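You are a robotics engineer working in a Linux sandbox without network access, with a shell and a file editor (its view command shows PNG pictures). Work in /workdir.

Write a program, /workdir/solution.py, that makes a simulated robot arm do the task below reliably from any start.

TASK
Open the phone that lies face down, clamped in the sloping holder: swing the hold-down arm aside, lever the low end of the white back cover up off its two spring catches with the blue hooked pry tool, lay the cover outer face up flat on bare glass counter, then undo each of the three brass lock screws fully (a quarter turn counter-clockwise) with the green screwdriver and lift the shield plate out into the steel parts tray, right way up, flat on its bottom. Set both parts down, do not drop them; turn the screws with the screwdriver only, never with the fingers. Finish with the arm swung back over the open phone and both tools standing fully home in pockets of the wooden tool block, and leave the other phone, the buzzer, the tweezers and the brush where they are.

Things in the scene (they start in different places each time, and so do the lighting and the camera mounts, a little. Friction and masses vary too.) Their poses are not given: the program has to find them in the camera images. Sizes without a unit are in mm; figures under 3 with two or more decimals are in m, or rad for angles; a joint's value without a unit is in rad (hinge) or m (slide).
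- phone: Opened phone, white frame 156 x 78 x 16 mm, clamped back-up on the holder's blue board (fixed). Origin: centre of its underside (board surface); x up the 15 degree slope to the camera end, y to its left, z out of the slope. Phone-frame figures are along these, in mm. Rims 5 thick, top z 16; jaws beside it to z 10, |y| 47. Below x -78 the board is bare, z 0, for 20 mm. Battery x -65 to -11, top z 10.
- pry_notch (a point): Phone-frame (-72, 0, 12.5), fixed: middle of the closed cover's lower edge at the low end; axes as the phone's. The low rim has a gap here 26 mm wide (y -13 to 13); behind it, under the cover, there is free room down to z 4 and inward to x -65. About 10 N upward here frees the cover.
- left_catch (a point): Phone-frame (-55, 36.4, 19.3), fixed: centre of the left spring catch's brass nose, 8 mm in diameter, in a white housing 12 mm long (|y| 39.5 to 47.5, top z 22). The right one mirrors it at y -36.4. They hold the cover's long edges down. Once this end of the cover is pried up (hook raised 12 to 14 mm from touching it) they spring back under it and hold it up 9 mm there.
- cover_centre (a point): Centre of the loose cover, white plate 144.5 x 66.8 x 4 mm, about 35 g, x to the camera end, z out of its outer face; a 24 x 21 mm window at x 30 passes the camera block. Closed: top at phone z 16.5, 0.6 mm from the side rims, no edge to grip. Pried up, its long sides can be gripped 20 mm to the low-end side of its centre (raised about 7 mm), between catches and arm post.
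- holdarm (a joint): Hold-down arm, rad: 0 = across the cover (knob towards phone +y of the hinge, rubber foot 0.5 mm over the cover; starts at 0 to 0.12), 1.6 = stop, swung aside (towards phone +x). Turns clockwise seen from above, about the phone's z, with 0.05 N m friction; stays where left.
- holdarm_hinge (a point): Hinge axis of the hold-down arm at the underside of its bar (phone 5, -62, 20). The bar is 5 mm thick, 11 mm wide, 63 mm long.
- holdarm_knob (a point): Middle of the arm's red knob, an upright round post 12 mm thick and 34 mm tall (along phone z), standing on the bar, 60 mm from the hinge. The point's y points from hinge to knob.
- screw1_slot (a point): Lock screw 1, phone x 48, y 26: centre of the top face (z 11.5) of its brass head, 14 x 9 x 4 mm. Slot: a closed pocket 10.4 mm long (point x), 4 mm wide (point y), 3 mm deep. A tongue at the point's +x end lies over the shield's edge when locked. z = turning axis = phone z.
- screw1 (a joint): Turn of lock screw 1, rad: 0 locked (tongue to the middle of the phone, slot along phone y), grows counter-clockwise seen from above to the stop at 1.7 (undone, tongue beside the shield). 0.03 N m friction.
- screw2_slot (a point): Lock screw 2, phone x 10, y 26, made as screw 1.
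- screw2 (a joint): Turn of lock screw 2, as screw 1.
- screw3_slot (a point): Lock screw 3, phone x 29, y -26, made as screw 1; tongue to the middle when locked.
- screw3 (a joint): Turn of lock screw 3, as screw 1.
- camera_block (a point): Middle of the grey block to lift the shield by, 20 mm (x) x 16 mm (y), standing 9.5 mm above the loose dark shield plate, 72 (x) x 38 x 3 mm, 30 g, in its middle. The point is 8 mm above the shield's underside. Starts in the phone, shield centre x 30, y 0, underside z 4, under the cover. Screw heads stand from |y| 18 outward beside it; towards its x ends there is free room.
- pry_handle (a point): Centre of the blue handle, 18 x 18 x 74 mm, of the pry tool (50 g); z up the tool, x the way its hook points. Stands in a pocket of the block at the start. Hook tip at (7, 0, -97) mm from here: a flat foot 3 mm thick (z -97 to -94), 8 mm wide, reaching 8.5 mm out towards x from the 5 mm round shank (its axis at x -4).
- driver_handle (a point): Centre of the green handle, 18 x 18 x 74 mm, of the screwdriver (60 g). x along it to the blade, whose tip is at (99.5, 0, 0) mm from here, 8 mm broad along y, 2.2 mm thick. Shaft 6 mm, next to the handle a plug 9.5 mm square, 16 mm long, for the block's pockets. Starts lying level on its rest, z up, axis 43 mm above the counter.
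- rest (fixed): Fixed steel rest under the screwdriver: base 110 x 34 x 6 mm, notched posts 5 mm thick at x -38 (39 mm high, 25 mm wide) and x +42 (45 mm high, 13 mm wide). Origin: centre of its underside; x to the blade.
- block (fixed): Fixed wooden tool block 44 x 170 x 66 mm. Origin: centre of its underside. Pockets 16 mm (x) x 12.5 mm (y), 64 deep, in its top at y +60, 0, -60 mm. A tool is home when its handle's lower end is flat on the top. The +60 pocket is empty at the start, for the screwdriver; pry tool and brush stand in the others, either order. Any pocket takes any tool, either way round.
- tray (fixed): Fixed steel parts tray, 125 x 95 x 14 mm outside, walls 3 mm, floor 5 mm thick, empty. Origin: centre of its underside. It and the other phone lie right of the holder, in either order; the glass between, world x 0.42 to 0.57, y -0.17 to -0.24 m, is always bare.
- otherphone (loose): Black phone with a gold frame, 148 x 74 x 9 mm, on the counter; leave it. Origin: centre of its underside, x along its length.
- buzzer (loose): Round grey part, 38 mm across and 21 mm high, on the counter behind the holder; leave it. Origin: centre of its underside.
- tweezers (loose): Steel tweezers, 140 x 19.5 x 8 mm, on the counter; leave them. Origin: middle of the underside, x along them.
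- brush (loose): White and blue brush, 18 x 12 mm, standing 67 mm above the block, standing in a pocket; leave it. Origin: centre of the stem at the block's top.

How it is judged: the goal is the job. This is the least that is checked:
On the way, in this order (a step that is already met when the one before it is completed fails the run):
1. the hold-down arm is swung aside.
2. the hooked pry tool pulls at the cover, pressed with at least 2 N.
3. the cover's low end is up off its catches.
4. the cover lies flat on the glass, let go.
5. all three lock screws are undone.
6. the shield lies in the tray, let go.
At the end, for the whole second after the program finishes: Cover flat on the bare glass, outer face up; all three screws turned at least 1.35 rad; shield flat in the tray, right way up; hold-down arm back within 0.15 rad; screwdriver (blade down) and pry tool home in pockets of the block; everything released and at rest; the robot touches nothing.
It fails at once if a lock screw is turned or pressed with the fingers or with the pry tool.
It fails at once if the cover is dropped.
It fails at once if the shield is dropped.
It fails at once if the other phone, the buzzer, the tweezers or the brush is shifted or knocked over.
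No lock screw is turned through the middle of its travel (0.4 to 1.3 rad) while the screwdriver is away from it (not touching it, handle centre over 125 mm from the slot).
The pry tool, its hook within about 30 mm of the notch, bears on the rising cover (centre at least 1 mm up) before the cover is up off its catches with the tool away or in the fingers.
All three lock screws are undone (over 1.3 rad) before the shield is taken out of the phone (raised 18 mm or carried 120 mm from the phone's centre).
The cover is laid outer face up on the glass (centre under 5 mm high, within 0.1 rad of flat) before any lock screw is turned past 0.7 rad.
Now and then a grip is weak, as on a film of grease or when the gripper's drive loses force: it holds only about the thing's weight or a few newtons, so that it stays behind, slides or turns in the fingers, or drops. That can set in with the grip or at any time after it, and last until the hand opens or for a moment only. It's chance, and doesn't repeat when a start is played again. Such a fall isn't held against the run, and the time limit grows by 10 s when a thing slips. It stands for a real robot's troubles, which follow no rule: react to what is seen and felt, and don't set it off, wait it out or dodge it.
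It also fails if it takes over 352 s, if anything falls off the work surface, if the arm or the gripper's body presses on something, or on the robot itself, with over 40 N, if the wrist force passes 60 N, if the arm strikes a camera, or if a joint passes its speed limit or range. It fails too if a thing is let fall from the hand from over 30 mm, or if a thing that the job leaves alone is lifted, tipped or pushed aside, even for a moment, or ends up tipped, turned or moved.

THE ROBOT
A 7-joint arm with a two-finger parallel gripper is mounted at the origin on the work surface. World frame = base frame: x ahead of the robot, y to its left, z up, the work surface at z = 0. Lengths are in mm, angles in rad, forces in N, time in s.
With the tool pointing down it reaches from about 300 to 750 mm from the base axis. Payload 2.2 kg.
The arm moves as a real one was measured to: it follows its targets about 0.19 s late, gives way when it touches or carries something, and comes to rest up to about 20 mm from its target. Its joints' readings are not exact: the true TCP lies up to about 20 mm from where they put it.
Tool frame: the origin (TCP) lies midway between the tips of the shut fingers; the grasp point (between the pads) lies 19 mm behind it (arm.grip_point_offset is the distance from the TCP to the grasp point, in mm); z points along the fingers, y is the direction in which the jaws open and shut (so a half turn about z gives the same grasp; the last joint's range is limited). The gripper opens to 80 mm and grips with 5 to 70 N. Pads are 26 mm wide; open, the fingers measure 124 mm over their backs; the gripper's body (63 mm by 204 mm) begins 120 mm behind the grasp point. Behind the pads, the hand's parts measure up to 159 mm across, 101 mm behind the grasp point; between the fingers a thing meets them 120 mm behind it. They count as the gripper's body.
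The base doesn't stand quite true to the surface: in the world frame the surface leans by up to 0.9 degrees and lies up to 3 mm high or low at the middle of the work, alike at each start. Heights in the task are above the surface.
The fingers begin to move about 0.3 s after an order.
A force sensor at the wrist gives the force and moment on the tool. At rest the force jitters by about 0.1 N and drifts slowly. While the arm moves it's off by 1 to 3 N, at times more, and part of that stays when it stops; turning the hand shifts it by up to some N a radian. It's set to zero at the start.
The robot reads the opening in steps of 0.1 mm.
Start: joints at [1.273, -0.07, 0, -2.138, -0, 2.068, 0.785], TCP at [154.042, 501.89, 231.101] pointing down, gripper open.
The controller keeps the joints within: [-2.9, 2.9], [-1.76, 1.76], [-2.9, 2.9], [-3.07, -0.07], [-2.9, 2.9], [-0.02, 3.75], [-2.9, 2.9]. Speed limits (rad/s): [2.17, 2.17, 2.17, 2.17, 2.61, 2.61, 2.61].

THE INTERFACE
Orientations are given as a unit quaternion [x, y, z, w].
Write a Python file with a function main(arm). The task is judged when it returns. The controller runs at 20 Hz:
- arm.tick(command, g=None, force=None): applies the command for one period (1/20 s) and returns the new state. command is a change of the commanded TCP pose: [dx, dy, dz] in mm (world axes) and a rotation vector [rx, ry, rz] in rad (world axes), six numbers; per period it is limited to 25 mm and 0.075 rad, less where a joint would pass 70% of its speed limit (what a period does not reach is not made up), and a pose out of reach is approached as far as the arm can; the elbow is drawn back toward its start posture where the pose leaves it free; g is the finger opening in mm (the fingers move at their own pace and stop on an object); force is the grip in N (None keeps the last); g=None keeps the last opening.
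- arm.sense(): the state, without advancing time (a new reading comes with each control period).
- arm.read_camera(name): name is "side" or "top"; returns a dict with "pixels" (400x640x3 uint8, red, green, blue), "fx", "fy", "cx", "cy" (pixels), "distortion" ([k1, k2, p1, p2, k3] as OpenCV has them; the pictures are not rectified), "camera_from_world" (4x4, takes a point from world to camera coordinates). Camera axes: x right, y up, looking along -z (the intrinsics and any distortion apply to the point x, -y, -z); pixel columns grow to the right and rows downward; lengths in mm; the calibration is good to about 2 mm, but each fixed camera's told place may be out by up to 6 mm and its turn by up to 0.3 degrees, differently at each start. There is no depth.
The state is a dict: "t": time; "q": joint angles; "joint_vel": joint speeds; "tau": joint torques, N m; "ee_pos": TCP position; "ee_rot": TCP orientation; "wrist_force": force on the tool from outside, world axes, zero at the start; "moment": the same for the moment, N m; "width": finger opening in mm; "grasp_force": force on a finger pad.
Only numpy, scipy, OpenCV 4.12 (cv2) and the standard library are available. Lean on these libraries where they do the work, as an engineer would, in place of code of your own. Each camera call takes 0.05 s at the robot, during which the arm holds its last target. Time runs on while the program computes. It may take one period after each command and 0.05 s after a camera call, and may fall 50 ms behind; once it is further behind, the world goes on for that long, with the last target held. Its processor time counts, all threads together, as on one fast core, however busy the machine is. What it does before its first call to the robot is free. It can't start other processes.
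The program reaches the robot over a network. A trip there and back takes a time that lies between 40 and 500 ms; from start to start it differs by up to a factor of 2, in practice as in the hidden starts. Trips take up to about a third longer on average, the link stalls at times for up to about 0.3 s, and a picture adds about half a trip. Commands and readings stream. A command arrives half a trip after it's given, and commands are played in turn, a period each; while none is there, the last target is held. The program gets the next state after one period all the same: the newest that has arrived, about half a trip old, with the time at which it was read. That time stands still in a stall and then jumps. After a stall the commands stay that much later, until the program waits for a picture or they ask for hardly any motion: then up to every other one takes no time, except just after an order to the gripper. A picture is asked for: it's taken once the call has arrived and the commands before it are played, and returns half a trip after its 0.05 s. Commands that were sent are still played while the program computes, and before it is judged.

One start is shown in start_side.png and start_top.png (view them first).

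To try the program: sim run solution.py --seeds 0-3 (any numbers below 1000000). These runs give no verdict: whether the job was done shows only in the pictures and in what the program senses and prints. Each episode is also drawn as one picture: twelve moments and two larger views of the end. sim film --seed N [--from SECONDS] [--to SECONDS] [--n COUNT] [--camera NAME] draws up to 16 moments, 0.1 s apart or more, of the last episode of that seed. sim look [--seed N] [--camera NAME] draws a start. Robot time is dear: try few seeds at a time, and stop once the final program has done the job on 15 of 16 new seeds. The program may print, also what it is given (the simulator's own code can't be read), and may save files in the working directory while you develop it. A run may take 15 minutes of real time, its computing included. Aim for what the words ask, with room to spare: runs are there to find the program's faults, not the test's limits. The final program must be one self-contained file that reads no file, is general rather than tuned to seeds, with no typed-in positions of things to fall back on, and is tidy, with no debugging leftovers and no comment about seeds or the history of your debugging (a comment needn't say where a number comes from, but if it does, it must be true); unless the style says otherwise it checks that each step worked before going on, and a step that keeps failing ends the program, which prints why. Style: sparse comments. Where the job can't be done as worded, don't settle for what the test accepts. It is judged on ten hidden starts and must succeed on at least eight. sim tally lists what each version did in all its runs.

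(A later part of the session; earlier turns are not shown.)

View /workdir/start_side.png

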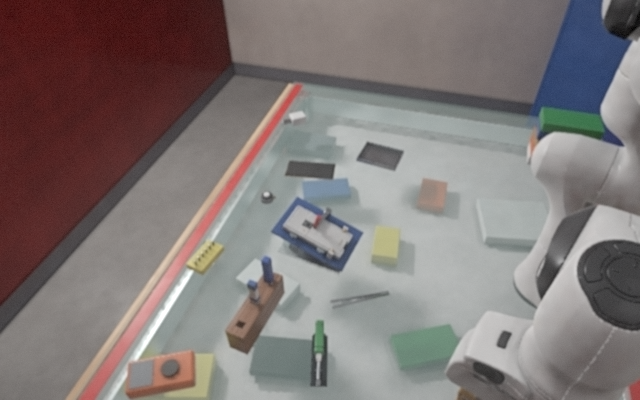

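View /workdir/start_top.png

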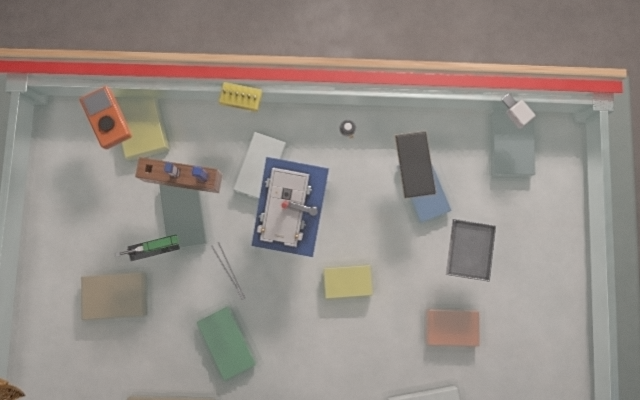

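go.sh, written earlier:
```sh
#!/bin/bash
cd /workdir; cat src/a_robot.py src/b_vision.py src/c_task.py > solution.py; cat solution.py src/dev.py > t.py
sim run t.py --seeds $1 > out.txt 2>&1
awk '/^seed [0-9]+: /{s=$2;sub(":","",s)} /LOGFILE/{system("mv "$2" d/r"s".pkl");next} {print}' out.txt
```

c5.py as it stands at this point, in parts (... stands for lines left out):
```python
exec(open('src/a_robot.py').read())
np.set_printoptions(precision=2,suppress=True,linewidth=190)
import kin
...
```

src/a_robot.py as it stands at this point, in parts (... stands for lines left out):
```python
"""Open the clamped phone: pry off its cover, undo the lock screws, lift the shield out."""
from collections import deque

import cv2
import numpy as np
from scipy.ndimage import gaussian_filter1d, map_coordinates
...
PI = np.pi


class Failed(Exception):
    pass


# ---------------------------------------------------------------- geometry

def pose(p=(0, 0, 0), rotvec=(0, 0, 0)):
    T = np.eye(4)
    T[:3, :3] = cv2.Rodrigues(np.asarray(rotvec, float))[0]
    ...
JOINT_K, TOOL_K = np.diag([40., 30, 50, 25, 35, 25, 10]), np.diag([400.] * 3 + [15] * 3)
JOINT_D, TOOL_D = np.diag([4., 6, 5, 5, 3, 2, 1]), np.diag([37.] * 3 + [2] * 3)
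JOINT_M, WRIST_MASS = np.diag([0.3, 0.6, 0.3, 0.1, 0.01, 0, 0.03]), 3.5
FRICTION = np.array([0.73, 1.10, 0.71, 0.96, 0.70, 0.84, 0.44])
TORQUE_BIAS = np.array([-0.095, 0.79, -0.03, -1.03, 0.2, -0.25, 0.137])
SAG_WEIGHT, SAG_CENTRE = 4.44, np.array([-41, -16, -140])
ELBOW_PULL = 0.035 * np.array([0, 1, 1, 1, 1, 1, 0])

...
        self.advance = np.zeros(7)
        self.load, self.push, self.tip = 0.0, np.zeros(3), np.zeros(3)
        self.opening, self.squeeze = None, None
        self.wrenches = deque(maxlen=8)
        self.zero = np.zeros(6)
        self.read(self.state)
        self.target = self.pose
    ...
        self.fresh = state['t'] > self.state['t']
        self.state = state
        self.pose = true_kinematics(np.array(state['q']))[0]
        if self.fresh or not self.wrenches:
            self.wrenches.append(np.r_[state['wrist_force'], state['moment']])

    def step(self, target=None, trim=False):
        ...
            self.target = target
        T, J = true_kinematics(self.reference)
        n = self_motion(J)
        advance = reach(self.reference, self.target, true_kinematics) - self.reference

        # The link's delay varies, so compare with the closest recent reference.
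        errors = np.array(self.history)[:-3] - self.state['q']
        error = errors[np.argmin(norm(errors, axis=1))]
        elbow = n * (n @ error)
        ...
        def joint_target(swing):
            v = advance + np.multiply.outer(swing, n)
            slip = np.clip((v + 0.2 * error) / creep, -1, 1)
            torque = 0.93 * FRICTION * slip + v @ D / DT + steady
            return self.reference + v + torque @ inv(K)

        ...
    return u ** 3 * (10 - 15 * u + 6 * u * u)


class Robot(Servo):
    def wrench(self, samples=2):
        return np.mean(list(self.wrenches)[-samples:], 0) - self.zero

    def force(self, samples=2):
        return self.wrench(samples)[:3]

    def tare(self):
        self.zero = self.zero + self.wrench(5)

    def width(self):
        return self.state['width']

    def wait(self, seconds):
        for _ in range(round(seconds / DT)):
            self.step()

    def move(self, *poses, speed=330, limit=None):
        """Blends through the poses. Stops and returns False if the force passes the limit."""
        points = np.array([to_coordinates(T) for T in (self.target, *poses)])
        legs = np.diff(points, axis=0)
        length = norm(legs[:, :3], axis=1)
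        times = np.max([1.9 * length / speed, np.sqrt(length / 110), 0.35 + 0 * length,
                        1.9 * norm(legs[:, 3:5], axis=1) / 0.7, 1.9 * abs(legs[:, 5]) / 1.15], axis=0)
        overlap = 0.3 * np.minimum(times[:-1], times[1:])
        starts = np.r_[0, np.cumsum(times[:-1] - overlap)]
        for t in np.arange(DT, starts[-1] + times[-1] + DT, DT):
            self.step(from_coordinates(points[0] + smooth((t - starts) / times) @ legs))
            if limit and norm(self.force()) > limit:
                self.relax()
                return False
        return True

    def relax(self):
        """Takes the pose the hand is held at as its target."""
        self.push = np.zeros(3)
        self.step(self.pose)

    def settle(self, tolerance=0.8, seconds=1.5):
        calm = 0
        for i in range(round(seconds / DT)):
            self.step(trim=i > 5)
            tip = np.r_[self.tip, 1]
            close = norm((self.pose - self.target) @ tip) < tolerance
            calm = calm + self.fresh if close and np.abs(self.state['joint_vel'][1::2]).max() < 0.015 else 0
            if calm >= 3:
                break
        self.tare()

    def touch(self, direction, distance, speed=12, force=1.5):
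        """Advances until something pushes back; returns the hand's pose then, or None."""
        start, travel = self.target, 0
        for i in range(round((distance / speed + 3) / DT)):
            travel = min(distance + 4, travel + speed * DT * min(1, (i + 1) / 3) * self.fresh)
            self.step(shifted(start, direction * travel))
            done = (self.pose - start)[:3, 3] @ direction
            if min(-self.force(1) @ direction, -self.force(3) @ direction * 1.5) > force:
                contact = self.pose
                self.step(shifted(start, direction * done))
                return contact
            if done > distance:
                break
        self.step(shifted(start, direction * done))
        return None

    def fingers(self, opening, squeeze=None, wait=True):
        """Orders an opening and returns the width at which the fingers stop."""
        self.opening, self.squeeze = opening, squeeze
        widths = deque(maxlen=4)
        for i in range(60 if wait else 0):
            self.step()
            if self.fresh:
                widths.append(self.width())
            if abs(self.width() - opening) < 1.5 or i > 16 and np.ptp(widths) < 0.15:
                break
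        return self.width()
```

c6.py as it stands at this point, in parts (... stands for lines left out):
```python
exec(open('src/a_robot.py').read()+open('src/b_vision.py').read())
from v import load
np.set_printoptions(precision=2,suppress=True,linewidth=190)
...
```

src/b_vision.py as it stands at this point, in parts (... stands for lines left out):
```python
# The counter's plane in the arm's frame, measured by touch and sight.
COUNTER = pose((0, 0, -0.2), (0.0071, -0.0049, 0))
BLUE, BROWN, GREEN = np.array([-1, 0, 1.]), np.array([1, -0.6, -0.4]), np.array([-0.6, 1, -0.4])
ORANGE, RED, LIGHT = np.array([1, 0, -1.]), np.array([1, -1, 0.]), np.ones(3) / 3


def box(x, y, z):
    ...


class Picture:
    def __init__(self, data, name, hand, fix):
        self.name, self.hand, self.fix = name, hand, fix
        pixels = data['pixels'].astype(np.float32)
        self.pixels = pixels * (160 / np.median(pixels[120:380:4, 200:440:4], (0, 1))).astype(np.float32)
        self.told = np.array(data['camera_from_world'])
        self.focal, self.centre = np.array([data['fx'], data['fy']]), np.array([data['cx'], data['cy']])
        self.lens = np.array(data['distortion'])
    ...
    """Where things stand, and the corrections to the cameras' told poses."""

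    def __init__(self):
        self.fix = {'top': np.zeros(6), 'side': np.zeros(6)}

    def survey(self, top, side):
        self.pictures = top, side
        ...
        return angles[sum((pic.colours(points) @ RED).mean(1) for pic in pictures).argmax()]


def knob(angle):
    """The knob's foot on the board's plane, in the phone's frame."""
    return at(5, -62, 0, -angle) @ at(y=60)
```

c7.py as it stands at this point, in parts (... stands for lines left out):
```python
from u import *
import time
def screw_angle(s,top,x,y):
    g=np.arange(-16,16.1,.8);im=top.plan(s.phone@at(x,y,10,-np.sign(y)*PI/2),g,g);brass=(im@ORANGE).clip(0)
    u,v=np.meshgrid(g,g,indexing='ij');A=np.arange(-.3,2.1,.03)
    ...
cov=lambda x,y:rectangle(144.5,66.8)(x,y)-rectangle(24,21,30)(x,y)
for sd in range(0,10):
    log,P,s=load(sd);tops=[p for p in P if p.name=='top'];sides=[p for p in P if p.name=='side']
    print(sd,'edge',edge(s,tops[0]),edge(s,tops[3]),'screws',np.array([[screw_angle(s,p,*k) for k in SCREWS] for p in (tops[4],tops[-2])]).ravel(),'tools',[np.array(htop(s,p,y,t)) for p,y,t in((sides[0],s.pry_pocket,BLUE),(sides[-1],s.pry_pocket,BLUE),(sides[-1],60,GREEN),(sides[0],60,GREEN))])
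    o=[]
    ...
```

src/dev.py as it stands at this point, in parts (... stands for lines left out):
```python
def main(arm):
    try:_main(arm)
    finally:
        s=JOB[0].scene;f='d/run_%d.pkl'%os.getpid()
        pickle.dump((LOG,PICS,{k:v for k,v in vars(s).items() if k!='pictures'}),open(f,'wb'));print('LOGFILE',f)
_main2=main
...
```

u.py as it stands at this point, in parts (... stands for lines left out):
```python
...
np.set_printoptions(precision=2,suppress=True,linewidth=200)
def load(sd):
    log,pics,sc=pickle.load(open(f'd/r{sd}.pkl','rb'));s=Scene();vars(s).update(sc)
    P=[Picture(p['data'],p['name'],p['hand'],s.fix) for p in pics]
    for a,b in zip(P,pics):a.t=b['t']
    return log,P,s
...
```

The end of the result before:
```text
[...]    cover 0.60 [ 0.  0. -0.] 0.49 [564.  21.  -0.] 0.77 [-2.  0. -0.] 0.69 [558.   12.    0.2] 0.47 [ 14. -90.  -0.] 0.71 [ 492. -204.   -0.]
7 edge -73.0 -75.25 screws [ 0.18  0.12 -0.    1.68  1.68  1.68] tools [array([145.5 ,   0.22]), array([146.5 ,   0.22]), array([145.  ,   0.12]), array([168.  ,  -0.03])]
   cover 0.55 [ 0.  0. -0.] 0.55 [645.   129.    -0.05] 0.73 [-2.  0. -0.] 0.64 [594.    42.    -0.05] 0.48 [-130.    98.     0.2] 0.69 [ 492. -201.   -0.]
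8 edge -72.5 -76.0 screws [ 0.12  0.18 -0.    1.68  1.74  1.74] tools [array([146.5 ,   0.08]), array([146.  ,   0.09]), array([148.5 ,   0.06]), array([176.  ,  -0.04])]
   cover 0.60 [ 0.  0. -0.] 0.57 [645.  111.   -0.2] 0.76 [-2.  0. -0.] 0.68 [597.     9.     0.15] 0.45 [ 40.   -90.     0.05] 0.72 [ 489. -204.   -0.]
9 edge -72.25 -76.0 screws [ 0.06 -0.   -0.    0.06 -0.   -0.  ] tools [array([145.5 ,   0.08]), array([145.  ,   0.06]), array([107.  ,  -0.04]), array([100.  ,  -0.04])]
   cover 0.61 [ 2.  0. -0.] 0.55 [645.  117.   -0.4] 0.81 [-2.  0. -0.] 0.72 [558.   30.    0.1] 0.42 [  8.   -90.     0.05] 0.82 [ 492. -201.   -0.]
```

```bash
cd /workdir; cat > b5.py <<'E'
from u import *
np.set_printoptions(precision=3)
X=[];y=[];jj=[];lo=[]
for sd in sys.argv[1:]:
    log,P,s=load(sd);G=lambda k:np.array([l[k] for l in log]);t=G('t');q=G('q');v=G('joint_vel');qc=G('qc');F=G('wrist_force')-G('zero')[:,:3]
    Ks=[]
    for i in range(14,len(t)-3):
        tag=log[i]['tag']
        if not any(k in tag for k in('touch','settle','move<','fingers')) or log[i]['push'].any():continue
        if 'touch' in tag and norm(F[i-1:i+2].mean(0))>.45:continue
        if 'fingers' in tag or np.abs(v[i+2]-v[i-2]).max()>.012 or np.abs(v[i]).max()>.08 or abs(t[i+2]-t[i-2]-.2)>.04:continue
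        if np.abs(np.diff(qc[i-9:i-1],axis=0)-v[i]*DT).max()>.003:continue
        T,J=true_kinematics(q[i]);ja=lambda p:np.vstack([J[:3]-np.cross(T[:3,:3]@p,J[3:].T).T*1e-3,J[3:]]);Jf=ja(FLANGE)
        K,D=JOINT_K+Jf.T@TOOL_K@Jf,JOINT_D+Jf.T@TOOL_D@Jf
        # delay from the reference
        qr=np.array([l['qr'] for l in log[i-10:i-1]]);k=i-10+np.argmin(norm(qr-q[i],axis=1))
        u=K@(qc[i-5]-q[i])-D@v[i]-log[i]['load']*J[2];n=self_motion(J)
        g=np.array([J[2]]+[ja(e*1000)[2]-J[2] for e in np.eye(3)]).T
        for j in range(7):
            if abs(v[i,j])>.0025:e=np.eye(7)[j];X.append(np.r_[g[j],e,e*np.sign(v[i,j]),(K@v[i])[j]]);y.append(u[j]);jj.append(j)
X=np.array(X);y=np.array(y);jj=np.array(jj);w0=np.r_[SAG_WEIGHT,SAG_WEIGHT*SAG_CENTRE/1000,TORQUE_BIAS,FRICTION,0];W=np.ones(len(y))
for it in range(5):
    w=w0+np.linalg.solve(X.T@(W[:,None]*X)+np.eye(19)*.3,X.T@(W*(y-X@w0)));r=y-X@w;W=1/(1+(r/.1)**2)
print('sag',w[0],w[1:4]/w[0]*1000,'\nbias',w[4:11],'\nfric',w[11:18],w[18])
r0=y-X@w0
for j in range(7):
    m=jj==j;sg=X[:,11+j];print(j,[(int((m&(sg==a)).sum()),np.median(r0[m&(sg==a)]).round(3),np.median(abs(r[m&(sg==a)])).round(3)) for a in(1,-1)])
E
python3 b5.py 1 2 3 4 6 7 8 2>&1 | sed 's/np.float64//g'
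```

```text
sag 3.3191589802354957 [ -59.558  -28.602 -135.126] 
bias [-0.035  0.109 -0.024 -0.508  0.207 -0.127  0.072] 
fric [0.845 1.133 0.901 0.966 0.732 0.846 0.459] 0.1234637284561215
0 [(609, (0.25), (0.106)), (408, (-0.139), (0.132))]
1 [(758, (0.263), (0.155)), (201, (-0.033), (0.094))]
2 [(403, (0.249), (0.237)), (622, (-0.307), (0.153))]
3 [(306, (0.076), (0.084)), (390, (-0.273), (0.143))]
4 [(552, (0.062), (0.059)), (377, (-0.135), (0.059))]
5 [(579, (0.034), (0.021)), (256, (0.0), (0.019))]
6 [(332, (-0.032), (0.024)), (494, (-0.095), (0.014))]
```

```bash
cd /workdir; python3 - <<'E'
s=open('src/a_robot.py').read()
s=s.replace("[0.73, 1.10, 0.71, 0.96, 0.70, 0.84, 0.44]","[0.8, 1.13, 0.8, 0.97, 0.73, 0.85, 0.46]").replace("0.93 * FRICTION","0.95 * FRICTION")
s=s.replace("[-0.095, 0.79, -0.03, -1.03, 0.2, -0.25, 0.137]","[-0.035, 0.11, -0.025, -0.51, 0.21, -0.127, 0.072]").replace("4.44, np.array([-41, -16, -140])","3.32, np.array([-60, -29, -135])")
s=s.replace('''class Failed(Exception):
    pass
''','''class Failed(Exception):
    """A step keeps failing."""


class Setback(Exception):
    """This try at a step went wrong: a weak grip, a miss, something in the way."""
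''')
s=s.replace("""        advance = reach(self.reference, self.target, true_kinematics) - self.reference
""","""        advance = reach(self.reference, self.target, true_kinematics) - self.reference
        if np.abs(advance).max() > 0.3 or np.any(np.abs(self.command - JOINT_MIDDLE) > JOINT_SPAN):
            raise Failed('a pose is out of reach')
""")
s=s.replace("METRES =","JOINT_MIDDLE = np.array([0, 0, 0, -1.57, 0, 1.865, 0])\nJOINT_SPAN = np.array([2.9, 1.76, 2.9, 1.5, 2.9, 1.885, 2.9])\nMETRES =")
a=s.index("class Robot(Servo):")
s=s[:a]+'''class Robot(Servo):
    """Moves, guarded moves and the gripper. Raises Setback when a watched grip weakens or is lost."""

    def __init__(self, arm):
        super().__init__(arm)
        self.gripped, self.wary = None, False

    def step(self, target=None, trim=False):
        before = self.target
        super().step(target, trim)
        if self.gripped is None:
            return
        if self.width() < self.gripped - 6.5:
            self.gripped, self.load, problem = None, 0.0, 'it slipped out of the fingers'
        elif self.wary and self.weak():
            problem = 'the grip went weak'
        else:
            return
        self.wary, self.push = False, np.zeros(3)
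        speed = twist(self.target, before)
        for share in (0.7, 0.4, 0.15):
            super().step(moved(self.target, share * speed))
        raise Setback(problem)

    def weak(self):
        return self.state['grasp_force'] < 0.8 * self.squeeze

    def width(self):
        return self.state['width']

    def force(self, samples=2):
        return np.mean(list(self.forces)[-samples:], 0) - self.zero

    def tare(self):
        self.zero = self.zero + self.force(5)

    def wait(self, seconds):
        for _ in range(round(seconds / DT)):
            self.step()

    def move(self, *poses, speed=330, limit=None):
        """Blends through the poses; gives up if the force passes the limit."""
        points = np.array([to_coordinates(T) for T in (self.target, *poses)])
        legs = np.diff(points, axis=0)
        length = norm(legs[:, :3], axis=1)
        times = np.max([1.9 * length / speed, np.sqrt(length / 100), 1.9 * norm(legs[:, 3:5], axis=1) / 0.6,
                        1.9 * abs(legs[:, 5]) / 1.1], axis=0).clip(0.35)
        overlap = 0.3 * np.minimum(times[:-1], times[1:])
        starts = np.r_[0, np.cumsum(times[:-1] - overlap)]
        if limit:
            self.tare()
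        for t in np.arange(DT, starts[-1] + times[-1] + DT, DT):
            self.step(from_coordinates(points[0] + smooth((t - starts) / times) @ legs))
            if limit and norm(self.force()) > limit:
                self.move(self.pose)
                raise Setback('something is in the way')

    def settle(self, tolerance=0.8, seconds=1.6):
        calm, tip = 0, np.r_[self.tip, 1]
        for i in range(round(seconds / DT)):
            self.step(trim=i > 5)
            close = norm((self.pose - self.target) @ tip) < tolerance
            calm = calm + self.fresh if close and np.abs(self.state['joint_vel'][1::2]).max() < 0.015 else 0
            if calm >= 3 and i > 5:
                break
        self.tare()

    def touch(self, direction, distance, speed=12, force=1.5):
        """Advances until something pushes back; returns the hand's pose then, or None."""
        start, travel, aside, tip = self.target, 0, np.zeros(3), np.r_[self.tip, 1]
        contact = None
        for i in range(round((distance / speed + 3) / DT)):
            travel = min(distance + 5, travel + speed * DT * min(1, (i + 1) / 4) * self.fresh)
            self.step(shifted(start, direction * travel + aside))
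            offset = ((self.pose - start) @ tip)[:3]
            done = offset @ direction
            if norm(self.force(3)) < 0.7:
                aside = np.clip(aside - 0.07 * self.fresh * (offset - done * direction), -1.5, 1.5)
            if min(-self.force(1) @ direction, -self.force(3) @ direction * 1.5) > force:
                contact = self.pose
            if contact is not None or done > distance:
                break
        self.step(shifted(start, direction * done + aside))
        return contact

    def fingers(self, opening, squeeze=None, wait=True):
        """Orders an opening and returns the width at which the fingers stop."""
        self.opening, self.squeeze = opening, squeeze or self.squeeze
        widths = deque(maxlen=4)
        for i in range(60 if wait else 0):
            self.step()
            if self.fresh:
                widths.append(self.width())
            if abs(self.width() - opening) < 1.5 or i > 22 and np.ptp(widths) < 0.15:
                break
        return self.width()

    def grip(self, size, squeeze, weight):
        """Closes on a thing that is still supported; a grip that feels weak is taken again."""
        opening = self.opening
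        for _ in range(4):
            width = self.fingers(0, squeeze)
            if not size - 8 < width < size + 2:
                self.fingers(opening)
                raise Setback(f'the fingers closed to {width:.0f} mm, not to {size:.0f} mm')
            if self.state['grasp_force'] > 0.92 * squeeze:
                self.gripped, self.wary, self.load = width, True, weight
                return
            print('The grip feels weak; taking it again.')
            self.fingers(opening)
        raise Setback('the grip stays weak')

    def release(self, opening):
        self.gripped, self.wary, self.load = None, False, 0.0
        self.push, self.tip = np.zeros(3), np.zeros(3)
        self.fingers(opening)
'''
s=s.replace("self.wrenches = deque(maxlen=8)\n        self.zero = np.zeros(6)","self.forces, self.zero = deque(maxlen=8), np.zeros(3)").replace("not self.wrenches:\n            self.wrenches.append(np.r_[state['wrist_force'], state['moment']])","not self.forces:\n            self.forces.append(np.array(state['wrist_force']))")
open('src/a_robot.py','w').write(s)

s=open('src/b_vision.py').read()
s=s.replace("""        self.pixels = pixels * (160 / np.median(pixels[120:380:4, 200:440:4], (0, 1))).astype(np.float32)
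""","""        self.pixels = pixels * np.float32(balance)
""").replace("def __init__(self, data, name, hand, fix):","def __init__(self, data, name, hand, fix, balance):")
s=s.replace("""        self.fix = {'top': np.zeros(6), 'side': np.zeros(6)}
""","""        self.fix, self.balance = {'top': np.zeros(6), 'side': np.zeros(6)}, {}

    def picture(self, data, name, hand):
        if name not in self.balance:
            self.balance[name] = 160 / np.median(data['pixels'][120:380:4, 200:440:4], (0, 1))
        return Picture(data, name, hand, self.fix, self.balance[name])
""")
s=s.replace("ORANGE, RED, LIGHT = np.array([1, 0, -1.]), np.array([1, -1, 0.]), np.ones(3) / 3","ORANGE, RED, LIGHT = np.array([1, 0, -1.]), np.array([1, -1, 0.]), np.ones(3) / 3\nCOVER_WHITE = np.array([0.6, -0.9, 0.6])")
s=s.replace('''

def knob(angle):''','''
    def cover_edge(self, top):
        """Where the notch's shadow ends; the raised cover hides more of it."""
        xs = np.arange(-84, -64, 0.25)
        profile = (top.plan(self.phone @ at(z=16), xs, np.arange(-8, 9.)) @ LIGHT).mean(1)
        return xs[np.gradient(gaussian_filter1d(profile, 3)).argmax()]

    def screw_angle(self, top, x, y):
        grid, angles = np.arange(-16, 16.1, 0.8), np.arange(-0.3, 2.1, 0.03)
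        brass = (top.plan(self.phone @ at(x, y, 10, -np.sign(y) * PI / 2), grid, grid) @ ORANGE).clip(0)
        u, v = np.meshgrid(grid, grid, indexing='ij')
        head = rectangle(21, 9, 3.5)
        return angles[np.argmax([(brass * head(c * u + s * v, c * v - s * u)).sum()
                                 for c, s in zip(np.cos(angles), np.sin(angles))])]

    def standing_height(self, side, pocket, tint):
        """How far above home a tool's handle stands in a pocket, or None if it isn't there."""
        zs = np.arange(100, 185, 0.5)
        colours = side.colours(apply(self.block, [[(x, pocket, z) for x in (-3, 0, 3)] for z in zs])).mean(1)
        profile = gaussian_filter1d(colours @ tint / colours.sum(1), 3)
        if profile[20:60].mean() < 0.025:
            return None
        return zs[60:][np.gradient(profile)[60:].argmin()] - 146

    def changes(self, picture):
        """A copy of the picture that is white where it differs from the first one."""
        first = self.pictures[picture.name == 'side']
        change = copy(picture)
        change.pixels = (np.abs(cv2.GaussianBlur(picture.pixels - first.pixels, (0, 0), 0.8)) / 10).clip(0, 1)
        return change

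    def find_cover(self, top, on_glass):
        """The cover's underside centre and a match score, on the glass or over the phone."""
        plate, window = rectangle(144.5, 66.8), rectangle(24, 21, 30)
        if on_glass:
            frame, xs, ys = COUNTER @ at(z=4), XS, np.arange(-450, self.phone[1, 3] - 70, 3.)
        else:
            frame, xs, ys = self.phone @ at(z=21), np.arange(-110, 110, 2.), np.arange(-80, 80, 2.)
        score, (x, y, yaw) = best_match(np.float32(top.plan(frame, xs, ys) @ COVER_WHITE), xs, ys,
                                        lambda x, y: plate(x, y) - window(x, y), (165, 88), 2 * YAWS)
        return frame @ at(x, y, -4, yaw), score

    def remember_shield(self, top):
        xs, ys = np.arange(-33, 33.1, 1.5), np.arange(-15, 15.1, 1.5)
        self.shield_look = np.float32(top.plan(self.phone @ at(30, 0, 10), xs, ys) @ LIGHT)

    def find_shield(self, top, frame, length, width):
        """The shield's underside centre and a match score, on a plane around a frame's origin."""
        xs, ys = np.arange(-length, length, 1.5), np.arange(-width, width, 1.5)

        def look(x, y):
            return cv2.remap(self.shield_look, np.float32(y / 1.5 + 10), np.float32(x / 1.5 + 22), cv2.INTER_LINEAR,
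                             borderMode=cv2.BORDER_REPLICATE)

        score, (x, y, yaw) = best_match(np.float32(top.plan(frame @ at(z=6), xs, ys) @ LIGHT), xs, ys,
                                        look, (66, 30), 2 * YAWS)
        return frame @ at(x, y, 0, yaw), score

    def find_lying(self, top, side, tint):
        """The handle of a tool that lies somewhere, with x towards its tip; None if it isn't seen."""
        best = (0,)
        for height in (9, 26, 43, 60, 77):
            plans = [counter_plan(pic, height, tint).clip(0, 40) for pic in (top, side)]
            if tint is BLUE:
                plans = [p * counter_plan(self.changes(pic), height, LIGHT) for p, pic in zip(plans, (top, side))]
            score, place = best_match(np.sqrt(plans[0] * plans[1]), XS, YS, rectangle(76, 20), (100, 46),
                                      np.arange(0, PI, 0.15))
            best = max(best, (score, height, *place))
        if best[0] < 0.6:
            return None
        guess = on_counter(best[2:], best[1])
        found = [guess]

        def prepare(x):
            found[0] = guess @ pose(x[:3], (0, x[3], x[4]))

        fit_outlines([(pic, lambda: found[0], HANDLE, tint, None) for pic in (top, side)],
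                     np.array([5, 5, 8, 0.2, 0.15]), prepare)

        def shaft(T):
            """How much a thin bar beyond the handle stands out from what lies beside it."""
            xs = np.arange(44, 96, 2.)
            lines = [pic.plan(T, xs, np.arange(-14, 14.1, 2)) @ LIGHT for pic in (top, side)]
            return sum(np.median(np.abs(v[:, 5:10] - v[:, [0, -1]].mean(1)[:, None]).max(1) - abs(v[:, 0] - v[:, -1]) / 2)
                       for v in lines)

        return max((found[0], found[0] @ at(yaw=PI)), key=shaft)


def knob(angle):''')
open('src/b_vision.py','w').write(s)
s=open('src/a_robot.py').read().replace("from collections import deque\n","from collections import deque\nfrom copy import copy\n");open('src/a_robot.py','w').write(s)
E
cat > src/c_task.py <<'E'


# ---------------------------------------------------------------- the job

SCREWS = (48, 26), (10, 26), (29, -26)
BARE_GLASS = on_counter((491, -203, 0))  # the patch that the task keeps free
PARK = kinematics(START_Q)[0]
COVER_GRIP = at(-12, 0, -1.4) @ DOWN
SHIELD_GRIP = at(z=4.5, yaw=PI / 2) @ DOWN
POCKET_SEARCH = [(0, 0), (0, 0), (0, 2.5), (0, -2.5), (1.5, 0), (-1.5, 0), (0, 5), (0, -5), (0, 8), (0, -8)]
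SLOT_SEARCH = [(0, 0), (1.2, 0), (-1.2, 0), (0, 1.6), (0, -1.6), (1.2, 1.6), (-1.2, -1.6), (1.2, -1.6), (-1.2, 1.6)]


class Tool:
    """A tool's frame is at its tip, with z up the handle; length is from the tip to the handle."""

    def __init__(self, name, tint, length, pocket, block, bed):
        self.name, self.tint, self.length, self.pocket = name, tint, length, pocket
        self.home = block @ at(0, pocket, 66 - length)
        self.bed = bed  # where it can lie to be taken up aslant
        self.standing = False


def raised(T, height=190):
    return shifted(T, max(0, height - T[2, 3]) * EZ)


def repeat(what, action, tries=4):
    for _ in range(tries):
        try:
            return action()
        except Setback as setback:
            print(f'Setback while trying to {what}: {setback}.')
            reason = setback
    raise Failed(f'cannot {what}: {reason}')


class Job:
    def __init__(self, arm):
        self.arm, self.robot, self.scene = arm, Robot(arm), Scene()
        self.in_hand = np.eye(4)

    def run(self):
        self.survey()
        repeat('swing the arm aside', lambda: self.swing(1.6))
        repeat('pry the cover up', self.pry, 5)
        repeat('lay the cover down', self.lay_cover)
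        repeat('undo the screws', self.unscrew, 5)
        repeat('put the shield in the tray', self.lay_shield)
        repeat('swing the arm back', lambda: self.swing(0))
        for tool in (self.pry_tool, self.driver):
            tool.standing = False
            self.stand(tool)

    # ------------------------------------------------------------ looking

    def look(self, *names):
        data = [self.arm.read_camera(name) for name in names]
        self.robot.read(self.arm.sense())
        return [self.scene.picture(d, name, self.robot.pose) for d, name in zip(data, names)]

    def step_back_and_look(self):
        r = self.robot
        if norm(twist(r.target, PARK)) > 1:
            r.move(raised(r.target, 220), PARK, speed=450)
            r.wait(0.2)
        return self.look('top', 'side')

    def survey(self):
        r, s = self.robot, self.scene
        r.fingers(0, 20, wait=False)
        s.survey(*self.look('top', 'side'))
        views = []
        for thing, offset, lean, name in ((s.driver, (10, 0, 140), -0.1, 'top'),
                                          (s.phone, (-120, 60, 110), -0.55, 'top'),
                                          (s.phone, (-60, 0, 120), 0.3, 'side')):
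            r.move(from_coordinates(np.r_[thing[:3, 3] + offset, lean, 0, PI / 2]))
            r.settle(2, 0.8)
            views += self.look(name)
        s.register(views)
        self.knob_angle = s.arm_angle(s.pictures)
        self.cover = None
        self.locked = list(SCREWS)
        self.shield = s.phone @ at(30, 0, 4)
        self.pry_tool = Tool('pry tool', BLUE, 60, s.pry_pocket, s.block, BARE_GLASS @ at(-30, 0, 9))
        self.driver = Tool('screwdriver', GREEN, 62.5, 60, s.block, s.driver)
        self.pry_tool.standing = True

    # ------------------------------------------------------------ holding things

    def take(self, grip, size, squeeze, weight):
        """Closes the fingers; grip is the hand's pose in the thing's frame."""
        self.robot.settle()
        self.robot.grip(size, squeeze, weight)
        self.hold(inv(grip))

    def hold(self, in_hand):
        self.in_hand, self.robot.tip = in_hand, in_hand[:3, 3]

    def hand_for(self, frame):
        return frame @ inv(self.in_hand)

    def carry(self, *frames, **options):
        self.robot.move(*map(self.hand_for, frames), **options)

    def held_in(self, frame, hand=None):
        """Where the held thing's origin is in a frame."""
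        return (inv(frame) @ (self.robot.pose if hand is None else hand) @ self.in_hand)[:3, 3]

    def feel(self, frame, direction, distance, speed=10, force=1.2):
        contact = self.robot.touch(frame[:3, :3] @ direction, distance, speed, force)
        if contact is None:
            raise Setback('nothing was felt where something should be')
        return self.held_in(frame, contact)

    def transfer(self, lift, *route, opening):
        """Lifts a flat thing by a vector, takes it along the route and sets it down at its end."""
        r, start = self.robot, self.robot.target @ self.in_hand
        try:
            try:
                self.carry(shifted(start, lift), speed=35, limit=8)
            except Setback:
                if r.gripped:
                    r.wary = False
                    self.carry(start, speed=35)
                raise
            r.wary = False
            self.carry(*route[:-1], route[-1] @ at(z=22))
            r.settle(2)
            self.feel(route[-1], -EZ, 34, 14, 3)
            r.wait(0.3)
        finally:
            r.release(opening)
            r.move(r.target @ at(z=-45))

    # ------------------------------------------------------------ the hold-down arm

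    def swing(self, goal):
        r, s = self.robot, self.scene

        def hand(angle, z):
            return s.phone @ knob(angle) @ at(z=z, yaw=PI / 2) @ DOWN

        start, end = self.knob_angle, goal + 0.01
        r.fingers(40, 10, wait=False)
        r.move(raised(r.target), raised(hand(start, 85), 170), hand(start, 75))
        r.move(hand(start, 38), speed=100)
        r.fingers(11.5)
        for u in np.linspace(0, 1, 64):
            r.step(hand(start + (end - start) * smooth(u), 38))
        r.wait(0.5)
        r.fingers(36)
        r.move(hand(end, 90))
        self.knob_angle = s.arm_angle(self.step_back_and_look())
        if abs(self.knob_angle - goal) > 0.09:
            raise Setback(f'it stands at {self.knob_angle:.2f} rad')

    # ------------------------------------------------------------ the tools

    def use(self, tool, work):
        """Draws the tool, does the work and puts the tool back, whatever happens in between."""
        r = self.robot
        self.stand(tool)
        try:
            self.take_standing(tool)
            self.carry(tool.home @ at(z=85), speed=110)
            work()
        finally:
            self.put_back(tool)

    def take_standing(self, tool, height=0):
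        r = self.robot
        grip = at(z=tool.length + 45, yaw=PI / 2) @ DOWN @ at(z=18.9)
        hand = tool.home @ at(z=height) @ grip
        tool.standing = False
        r.fingers(40, wait=False)
        r.move(raised(r.target), hand @ at(z=-90), hand @ at(z=-60))
        r.move(hand, speed=110, limit=8)
        self.take(grip, 18, 60, 0.55)

    def put_back(self, tool):
        r = self.robot
        firm, r.wary, r.push = r.wary, False, np.zeros(3)
        try:
            if r.gripped:
                x, y, z = self.held_in(tool.home)
                if np.hypot(x, y) > 20:
                    self.carry(raised(r.target @ self.in_hand, 120), tool.home @ at(-55, 0, 115), tool.home @ at(z=105))
                tool.standing = self.seat(tool, firm) and firm
        except Setback as setback:
            print(f'Setback while putting the {tool.name} back: {setback}.')
            if r.gripped:
                raise Failed(f'the {tool.name} does not go into its pocket') from None
        r.release(36)
        r.move(raised(r.target), speed=200)

    def seat(self, tool, firm):
        """Lowers the held tool into its pocket; says whether it was felt to go fully home."""
        r, home = self.robot, tool.home
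        down, hover = -home[:3, 2], 68 if firm else 85
        search = POCKET_SEARCH if abs(r.target[2, 2]) > 0.9 else [(2.5 * y, x) for x, y in POCKET_SEARCH]
        for dx, dy in search:
            if self.held_in(home)[2] > 42:
                self.carry(home @ at(dx, dy, hover))
            r.settle(0.4)
            contact = r.touch(down, hover - 54, 10, 0.9 if r.weak() else 2.5)
            if contact is None:
                contact = r.touch(down, self.held_in(home)[2] + 8, 24, 0.9 if r.weak() else 3)
            z = self.held_in(home, contact)[2]
            if z < 42:
                break
            hover = z + 6
        else:
            raise Setback('the pocket was not found')
        for i in range(60 if z > 4 else 0):
            r.push = home[:3, :3] @ (3 * np.cos(0.3 * i), 3 * np.sin(0.3 * i), -2)
            r.step(self.hand_for(home @ at(z=z - 3)))
            z = self.held_in(home)[2]
            if z < 1.5:
                break
        r.push = np.zeros(3)
        r.wait(0.4)
        return abs(z) < 4

    def stand(self, tool):
        """Makes sure that the tool is home in its pocket, wherever it is now."""
        r, s = self.robot, self.scene
        for _ in range(5):
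            if tool.standing:
                return
            top, side = self.step_back_and_look()
            height = s.standing_height(side, tool.pocket, tool.tint)
            if height is not None and height < 6:
                tool.standing = True
                return
            try:
                if height is not None:
                    try:
                        self.take_standing(tool, height)
                    finally:
                        self.put_back(tool)
                    continue
                handle = s.find_lying(top, side, tool.tint)
                if handle is None:
                    raise Failed(f'cannot find the {tool.name}')
                offset = twist(handle, tool.bed)
                if norm(offset[:3]) > 20 or abs(offset[5]) > 0.2:
                    self.lay_on_bed(tool, handle)
                else:
                    self.stand_up(tool, handle)
            except Setback as setback:
                print(f'Setback while standing the {tool.name} up: {setback}.')
        if not tool.standing:
            raise Failed(f'cannot get the {tool.name} home')

    def take_lying(self, handle, lean):
        """Grips a lying handle with the hand leaning back from its tip; returns the grip."""
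        r = self.robot
        clearance = (inv(COUNTER) @ handle)[2, 3] - 2.5 - 13 * np.sin(lean)
        grip = turn(EY, -lean) @ DOWN @ at(z=min(11, clearance / np.cos(lean)))
        if not lean and not -1.2 < to_coordinates(handle @ grip)[5] < 2.8:
            grip = grip @ at(yaw=PI)
        hand = handle @ grip
        r.fingers(40, wait=False)
        r.move(raised(r.target), raised(hand @ at(z=-45)), hand @ at(z=-45))
        try:
            r.move(hand, speed=70, limit=7)
            self.take(grip, 18, 60, 0.55)
        except Setback:
            r.move(hand @ at(z=-45))
            raise
        return grip

    def lay_on_bed(self, tool, handle):
        self.take_lying(handle, 0)
        self.transfer(15 * EZ, raised(handle, 170), raised(tool.bed, 170), tool.bed, opening=36)

    def stand_up(self, tool, handle):
        """Takes a lying tool aslant, steeply enough for the hand to clear the block, and pockets it."""
        r = self.robot
        grip = self.take_lying(handle, np.radians(25))
        self.hold(inv(grip) @ at(37 + tool.length) @ turn(EY, -PI / 2) @ at(yaw=PI))
        start, end = r.target, self.hand_for(tool.home @ at(z=100))
        try:
            try:
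                r.move(shifted(start, 14 * EZ), speed=35)
            except Setback:
                if r.gripped:
                    r.move(start, speed=35)
                raise
            r.wary = False
            midway = np.r_[(start[:2, 3] + end[:2, 3]) / 2, 235, 0, -0.25, 2.4]
            r.move(raised(start, 170), from_coordinates(midway), end)
            tool.standing = self.seat(tool, not r.weak())
        except Setback:
            if r.gripped and norm(twist(r.target, start)[:3]) > 5:
                raise Failed(f'the {tool.name} does not go into its pocket') from None
            raise
        finally:
            r.release(36)
            back = r.target @ at(z=-45)
            r.move(back, raised(back, 200))

    # ------------------------------------------------------------ the cover

    def pry(self):
        s = self.scene
        try:
            self.use(self.pry_tool, self.lever_cover)
        finally:
            self.stand(self.pry_tool)
        if s.cover_edge(*self.look('top')) > s.cover_edge(s.pictures[0]) - 1.2:
            raise Setback('the cover is still shut')

    def lever_cover(self):
        r, phone = self.robot, self.scene.phone
        self.carry(self.pry_tool.home @ at(-55, 0, 110), phone @ at(-89, 0, 75), phone @ at(-89, 0, 10))
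        r.settle(1.5)
        board = phone @ at(z=self.feel(phone, -EZ, 22)[2])
        self.cover = board @ at(72.5, 0, 12.5) @ turn(EY, 0.07) @ at(-74.5)
        try:
            self.carry(board @ at(-85, 0, 6.3))
            r.settle()
            x = self.feel(board, EX, 20)[0] - 1.2
            if x < -76.5:
                raise Setback('the hook does not go under the cover')
            self.carry(board @ at(x, 0, 6.3))
            r.wait(0.4)
            r.tare()
            # Slowly until the catches give; then the shank follows the cover's edge so that the hook stays in.
            goal = 8.5
            while (z := self.held_in(board)[2]) < 20.5:
                giving = z > 11.8
                goal += 0.5 if giving else 0.15
                lead = min(goal, z + 2)
                if goal - lead > 24:
                    raise Setback('the cover does not give')
                r.push = board[:3, :3] @ (3 * giving, 0, 0.7 * (goal - lead))
                r.step(self.hand_for(board @ at(x + 2.5 * giving, 0, lead)))
            r.push = 1.5 * board[:3, 0]
            self.carry(board @ at(x + 2.5, 0, 23.3))
            r.wait(0.6)
        finally:
            r.push, wary, r.wary = np.zeros(3), r.wary, False
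            if r.gripped:
                x, _, z = self.held_in(board)
                z = np.clip(z - 7, 6, 15)
                self.carry(board @ at(x - 2, 0, z), speed=20)
                self.carry(board @ at(-90, 0, z), speed=60)
                self.carry(board @ at(-90, 0, 40))
                r.wary = wary

    def lay_cover(self):
        r, s = self.robot, self.scene
        cover, goal = self.cover, BARE_GLASS
        r.fingers(77, wait=False)
        try:
            r.move(raised(r.target), raised(cover @ COVER_GRIP), cover @ at(z=14) @ COVER_GRIP)
            r.settle(1.2)
            r.touch(-cover[:3, 2], 12, 14, 2)
            if r.force()[2] < 1:
                r.move(cover @ COVER_GRIP)
            self.take(COVER_GRIP, 66.8, 24, 0.35)
            self.transfer(14 * s.phone[:3, 2], raised(cover, 135), raised(goal, 135), goal, opening=80)
        except Setback as setback:
            print(f'Setback while moving the cover: {setback}.')
        top, _ = self.step_back_and_look()
        (on_glass, glass_score), (on_phone, phone_score) = (s.find_cover(top, where) for where in (True, False))
        if glass_score > 0.5 and norm(twist(on_glass, goal)[:3]) < 12:
            return
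        if phone_score > 0.6:
            x, y, _ = apply(inv(cover), on_phone[:3, 3])
            in_place = np.hypot(x, y) < 4 and abs(twist(on_phone, cover)[5]) < 0.08
            self.cover = cover if in_place else on_phone
        elif glass_score > 0.55:
            self.cover = on_glass @ at(z=2)
        else:
            raise Failed('cannot find the cover')
        raise Setback('it is not on the bare glass')

    # ------------------------------------------------------------ the screws

    def unscrew(self):
        s = self.scene
        if len(self.locked) == 3 and not self.driver.standing and not hasattr(s, 'shield_look'):
            s.remember_shield(*self.look('top'))
            try:
                self.stand_up(self.driver, s.driver)
            except Setback as setback:
                print(f'Setback while standing the screwdriver up: {setback}.')
        try:
            self.use(self.driver, self.turn_screws)
        except Setback as setback:
            print(f'Setback at the screws: {setback}.')
        self.stand(self.driver)
        top, = self.look('top')
        self.angles = {screw: s.screw_angle(top, *screw) for screw in SCREWS}
        self.locked = [screw for screw in SCREWS if self.angles[screw] < 1.53]
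        if self.locked:
            raise Setback(f'{len(self.locked)} still locked')
        s.remember_shield(top)

    def probe_rim(self):
        """Feels the rim with the blade, both ways round, to place the phone and the blade in the hand."""
        r, phone = self.robot, self.scene.phone
        self.carry(self.driver.home @ at(-55, 0, 115), phone @ at(75.5, 24, 75), phone @ at(75.5, 24, 25))
        r.settle(1)
        phone = phone @ at(z=self.feel(phone, -EZ, 20)[2] - 16)
        self.carry(phone @ at(75.5, 24, 20))
        walls = []
        for yaw in (0, PI):
            self.carry(phone @ at(66.5, 24, 20, yaw), phone @ at(66.5, 24, 13, yaw))
            r.settle(1)
            x = self.feel(phone, EX, 11, 8, 0.9)[0]
            self.carry(phone @ at(x - 5, 25, 13, yaw))
            r.settle(1)
            y = self.feel(phone, EY, 11, 8, 0.9)[1]
            self.carry(phone @ at(x - 5, y - 4, 13, yaw), phone @ at(66.5, 24, 20, yaw))
            walls.append(np.array([x, y]))
        self.hold(self.in_hand @ at(*(walls[1] - walls[0]) / 2))
        x, y = np.mean(walls, 0) - (73, 34)
        broad_along_y = x - y > 0
        half_blade = (1.1, 4) if broad_along_y else (4, 1.1)
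        return phone @ at(x + half_blade[0], y + half_blade[1]), PI if broad_along_y else -PI / 2

    def turn_screws(self):
        r = self.robot
        try:
            phone, yaw = self.probe_rim()
            for screw in self.locked:
                angle = getattr(self, 'angles', {}).get(screw, 0)
                self.turn_screw(phone @ at(*screw, 0, yaw), angle if angle > 0.3 else 0)
        finally:
            r.push, wary, r.wary = np.zeros(3), r.wary, False
            if r.gripped and self.held_in(self.scene.phone)[2] < 50:
                r.move(r.target @ at(z=-35))
            r.wary = wary and r.gripped is not None

    def turn_screw(self, axis, start):
        r = self.robot
        self.carry(axis @ at(z=24, yaw=start), axis @ at(z=14.5, yaw=start))
        for dx, dy in SLOT_SEARCH:
            slot = axis @ at(yaw=start) @ at(dx, dy)
            self.carry(slot @ at(z=14.5))
            r.settle(0.35)
            if 7.6 < self.feel(slot, -EZ, 10, 8, 1.5)[2] < 9.3:
                break
        else:
            raise Setback('a slot was not found')
        # The blade has play in the slot, so it turns further than the screw's 1.7 rad.
        r.push = -3 * axis[:3, 2]
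        for u in np.linspace(0, 1, 76):
            r.step(self.hand_for(slot @ at(z=8, yaw=(2.15 - start) * smooth(u))))
        r.wait(0.3)
        r.push = np.zeros(3)
        self.carry(slot @ at(z=8.5, yaw=1.87 - start))
        self.carry(slot @ at(z=24, yaw=1.87 - start), speed=60)

    # ------------------------------------------------------------ the shield

    def lay_shield(self):
        r, s = self.robot, self.scene
        shield, goal = self.shield, s.tray @ at(z=4)
        r.fingers(34, wait=False)
        try:
            r.move(raised(r.target), raised(shield @ SHIELD_GRIP), shield @ at(z=22) @ SHIELD_GRIP)
            r.settle(1.2)
            r.touch(-shield[:3, 2], 20, 16, 2)
            if r.force()[2] < 1:
                r.move(shield @ SHIELD_GRIP)
            self.take(SHIELD_GRIP, 20, 30, 0.3)
            self.transfer(16 * s.phone[:3, 2], raised(shield, 135), raised(goal, 135), goal, opening=36)
        except Setback as setback:
            print(f'Setback while moving the shield: {setback}.')
        top, _ = self.step_back_and_look()
        in_tray, score = s.find_shield(top, goal, 75, 60)
        corners = apply(inv(s.tray) @ in_tray, box((-36, 36), (-19, 19), (0,)))
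        if score > 0.55 and (abs(corners[:, :2]) < (58, 43)).all():
            return
        between = on_counter(np.r_[(s.phone[:2, 3] + s.tray[:2, 3]) / 2, 0])
        places = [(in_tray, score), s.find_shield(top, s.phone @ at(z=4), 130, 80), s.find_shield(top, between, 220, 280)]
        self.shield, score = max(places, key=lambda place: place[1])
        if score < 0.55:
            raise Failed('cannot find the shield')
        raise Setback('it is not in the tray')


def main(arm):
    try:
        Job(arm).run()
        print('Done.')
    except Failed as problem:
        print('Stopped:', problem)
E
cat > src/dev.py <<'E'


import pickle,os,sys,builtins
np.set_printoptions(precision=2,suppress=True,linewidth=200)
LOG=[];PICS=[];JOB=[]
def print(*a,**k):builtins.print('[%.0f]'%JOB[0].robot.state['t'],*a,**k)
def note(*a):builtins.print(*a,end=' | ')
_step=Servo.step
def step(self,target=None,trim=False):
    _step(self,target,trim);f=sys._getframe(1);tag=[]
    while f and len(tag)<9:tag.append(f.f_code.co_name);f=f.f_back
    LOG.append(dict(self.state,qc=self.command,qr=self.reference,T=self.target,P=self.pose,trim=self.trim.copy(),tag='<'.join(tag),zero=self.zero,push=self.push,load=self.load,tip=self.tip))
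Servo.step=step
_pi=Scene.picture
def picture(self,data,name,hand):
    PICS.append(dict(data=data,name=name,hand=hand,t=JOB[0].robot.state['t'],s=JOB[0].robot.state));return _pi(self,data,name,hand)
Scene.picture=picture
_ji=Job.__init__
def jinit(self,arm):
    JOB.append(self);_ji(self,arm)
Job.__init__=jinit
def spy(cls,name,fmt):
    f=getattr(cls,name)
    def g(self,*a,**k):
        o=f(self,*a,**k);note(fmt(self,o,a));return o
    setattr(cls,name,g)
R=lambda v:None if v is None else np.round(v,2)
spy(Job,'feel',lambda j,o,a:str(o))
spy(Job,'seat',lambda j,o,a:'seat %s\n'%j.held_in(a[0].home))
spy(Robot,'grip',lambda r,o,a:'grip %.1f@%.0f'%(r.width(),r.state['t']))
for n in('arm_angle','cover_edge','screw_angle','standing_height'):spy(Scene,n,lambda s,o,a,n=n:'%s %s'%(n[:5],R(o)))
for n in('find_cover','find_shield'):spy(Scene,n,lambda s,o,a,n=n:'%s %s %.2f'%(n[5:],o[0][:3,3].round(),o[1]))
spy(Scene,'find_lying',lambda s,o,a:'lying %s'%(None if o is None else (o[:3,3],o[:3,0]),))
_main=main
def main(arm):
    try:_main(arm)
    finally:
        s=JOB[0].scene;f='d/run_%d.pkl'%os.getpid()
        F=np.array([-(l['wrist_force']-l['zero'])@s.phone[:3,2] for l in LOG if l['tag'].startswith('step<lever_cover')])
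        if len(F)>9:builtins.print('pry force %.2f'%np.convolve(F,np.ones(4)/4).max())
        last=None;ev=[]
        for l in LOG:
            w=l['load']>0 and l['grasp_force']<.85*(60 if l['load']>.5 else 24)
            if l['load']>0 and last is None:last=l['t']
            if l['load']==0:last=None
            if w and (not ev or l['t']-ev[-1][3]>.4):ev.append([l['t'],l['t']-last,l['grasp_force'],l['t']])
            if w:ev[-1][3]=l['t'];ev[-1][2]=min(ev[-1][2],l['grasp_force'])
        builtins.print('weak (t, after grip, force, until):',np.array(ev).round(1).tolist())
        pickle.dump((LOG,PICS,{k:v for k,v in vars(s).items() if k!='pictures'}),open(f,'wb'));builtins.print('LOGFILE',f)
E
sed -i "s/P=\[Picture(p\['data'\],p\['name'\],p\['hand'\],s.fix) for p in pics\]/P=[s.picture(p['data'],p['name'],p['hand']) for p in pics];s.pictures=P[:2]/" u.py
time ./go.sh 2,5,9,10
```

```text
seed 2: ran (221.95 s, 1.16 s of it while the program computed)
  peaks (forces smoothed over 0.04 s; joint_speed as a share of its limit): {'wrist_N': 9.91, 'joint_speed': 0.5}
  printed:
    arm_a 0.04 | arm_a 1.58 | grip 15.7@30 | [-88.16   0.05   1.11] | [-71.77  -0.12   5.53] | seat [ 1.25  0.56 -0.1 ]
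     | cover -74.75 | cover -72.75 | grip 63.9@69 | [ 0.25 -0.14  1.25] | cover [ 493. -204.    1.] 0.70 | cover [629. 107.  92.] 0.38 | grip 15.6@89 | seat [ 5.    1.09 -2.11]
     | grip 15.7@112 | [75.32 23.72 16.78] | [72.32 23.74 12.66] | [66.92 29.32 13.55] | [72.55 23.91 12.71] | [67.04 31.37 13.35] | [-0.02 -0.3   8.58] | [-0.43 -0.01  8.57] | [-0.12  0.05  8.57] | seat [ 1.48  0.97 -0.33]
     | screw 1.59 | screw 1.68 | screw 1.68 | grip 17.2@189 | [ 0.02 -0.04 -1.79] | shield [ 668. -244.    5.] 0.75 | arm_a 0.04 | stand 0.0 | stand 1.0 | [220] Done.
    pry force 3.20
    weak (t, after grip, force, until): []
seed 5: ran (217.14 s, 1.27 s of it while the program computed)
  peaks (forces smoothed over 0.04 s; joint_speed as a share of its limit): {'wrist_N': 9.51, 'joint_speed': 0.58}
  printed:
    arm_a 0.06 | arm_a 1.56 | grip 15.7@29 | [-87.98   0.23   0.59] | [-71.44  -0.26   5.65] | seat [ 1.34  0.34 -0.34]
     | cover -74.75 | cover -72.5 | grip 63.9@66 | [ 0.26 -0.16  1.31] | cover [ 493. -201.    1.] 0.78 | cover [623.  81.  79.] 0.40 | grip 15.6@86 | seat [ 4.12  1.33 -1.85]
     | grip 15.7@109 | [75.13 23.94 16.67] | [72.71 23.59 12.7 ] | [67.08 29.41 13.33] | [72.87 23.53 12.7 ] | [67.82 30.37 13.2 ] | [0.35 0.09 8.51] | [ 0.01 -0.22  8.57] | [0.46 0.01 8.51] | seat [ 1.59  0.81 -0.12]
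     | screw 1.65 | screw 1.65 | screw 1.71 | grip 17.2@183 | [ 0.17 -0.17 -2.04] | shield [ 451. -361.    3.] 0.77 | arm_a 0.02 | stand 0.0 | stand -2.5 | [216] Done.
    pry force 2.74
    weak (t, after grip, force, until): []
seed 9: ran (221.52 s, 1.15 s of it while the program computed)
  peaks (forces smoothed over 0.04 s; joint_speed as a share of its limit): {'wrist_N': 8.39, 'joint_speed': 0.62}
  printed:
    arm_a 0.1 | arm_a 1.58 | grip 15.7@30 | [-88.21   0.06   0.75] | [-71.35   0.03   5.48] | seat [ 1.14  0.27 -0.18]
     | cover -74.5 | cover -72.5 | grip 63.9@68 | [ 0.23 -0.16  1.22] | cover [ 493. -201.    1.] 0.83 | cover [627. 100.  92.] 0.42 | [88] The grip feels weak; taking it again.
    grip 14.1@90 | seat [4.43 1.51 0.23]
     | grip 15.0@113 | [75.58 23.7  16.59] | [72.61 23.9  12.71] | [67.24 29.05 13.27] | [73.3  24.   12.72] | [67.84 31.36 13.32] | [0.49 0.21 8.58] | [-0.01  0.05  8.57] | [-0.03 -0.06  8.6 ] | seat [ 1.52  0.53 -0.2 ]
     | screw 1.74 | screw 1.71 | screw 1.71 | grip 14.4@188 | [ 0.63 -0.51 -1.94] | shield [ 457. -375.    3.] 0.82 | arm_a 0.02 | stand -0.5 | stand 1.5 | [220] Done.
    pry force 3.04
    weak (t, after grip, force, until): []
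seed 10: ran (218.39 s, 1.1 s of it while the program computed)
  peaks (forces smoothed over 0.04 s; joint_speed as a share of its limit): {'wrist_N': 10.04, 'joint_speed': 0.56}
  printed:
    arm_a 0.06 | arm_a 1.58 | grip 15.7@30 | [-88.64  -0.02   0.88] | [-70.92  -0.16   5.59] | seat [0.85 0.5  0.  ]
     | cover -75.25 | cover -71.5 | grip 63.9@67 | [ 0.19 -0.11  1.24] | cover [ 493. -201.    1.] 0.76 | cover [472. 111.  50.] 0.40 | grip 15.6@86 | seat [ 4.    0.61 -1.98]
     | grip 15.7@109 | [75.51 23.79 16.33] | [73.09 23.85 12.75] | [67.66 29.37 13.37] | [73.36 23.93 12.72] | [68.31 30.72 13.54] | [-0.24 -0.27  8.61] | [0.34 0.05 8.54] | [-0.1   0.05  8.56] | seat [ 1.29  0.62 -0.57]
     | screw 1.68 | screw 1.68 | screw 1.68 | grip 17.2@184 | [ 0.66 -0.69 -1.63] | shield [ 485. -379.    3.] 0.71 | arm_a 0.02 | stand 1.0 | stand 1.0 | [217] Done.
    pry force 2.36
    weak (t, after grip, force, until): []
seed 2 drawn, picture: /workdir/pics/film_42_2.png
seed 5 drawn, picture: /workdir/pics/film_42_5.png
seed 9 drawn, picture: /workdir/pics/film_42_9.png
seed 10 drawn, picture: /workdir/pics/film_42_10.png
4 run

real	3m33.864s
user	0m0.048s
sys	0m0.038s
```

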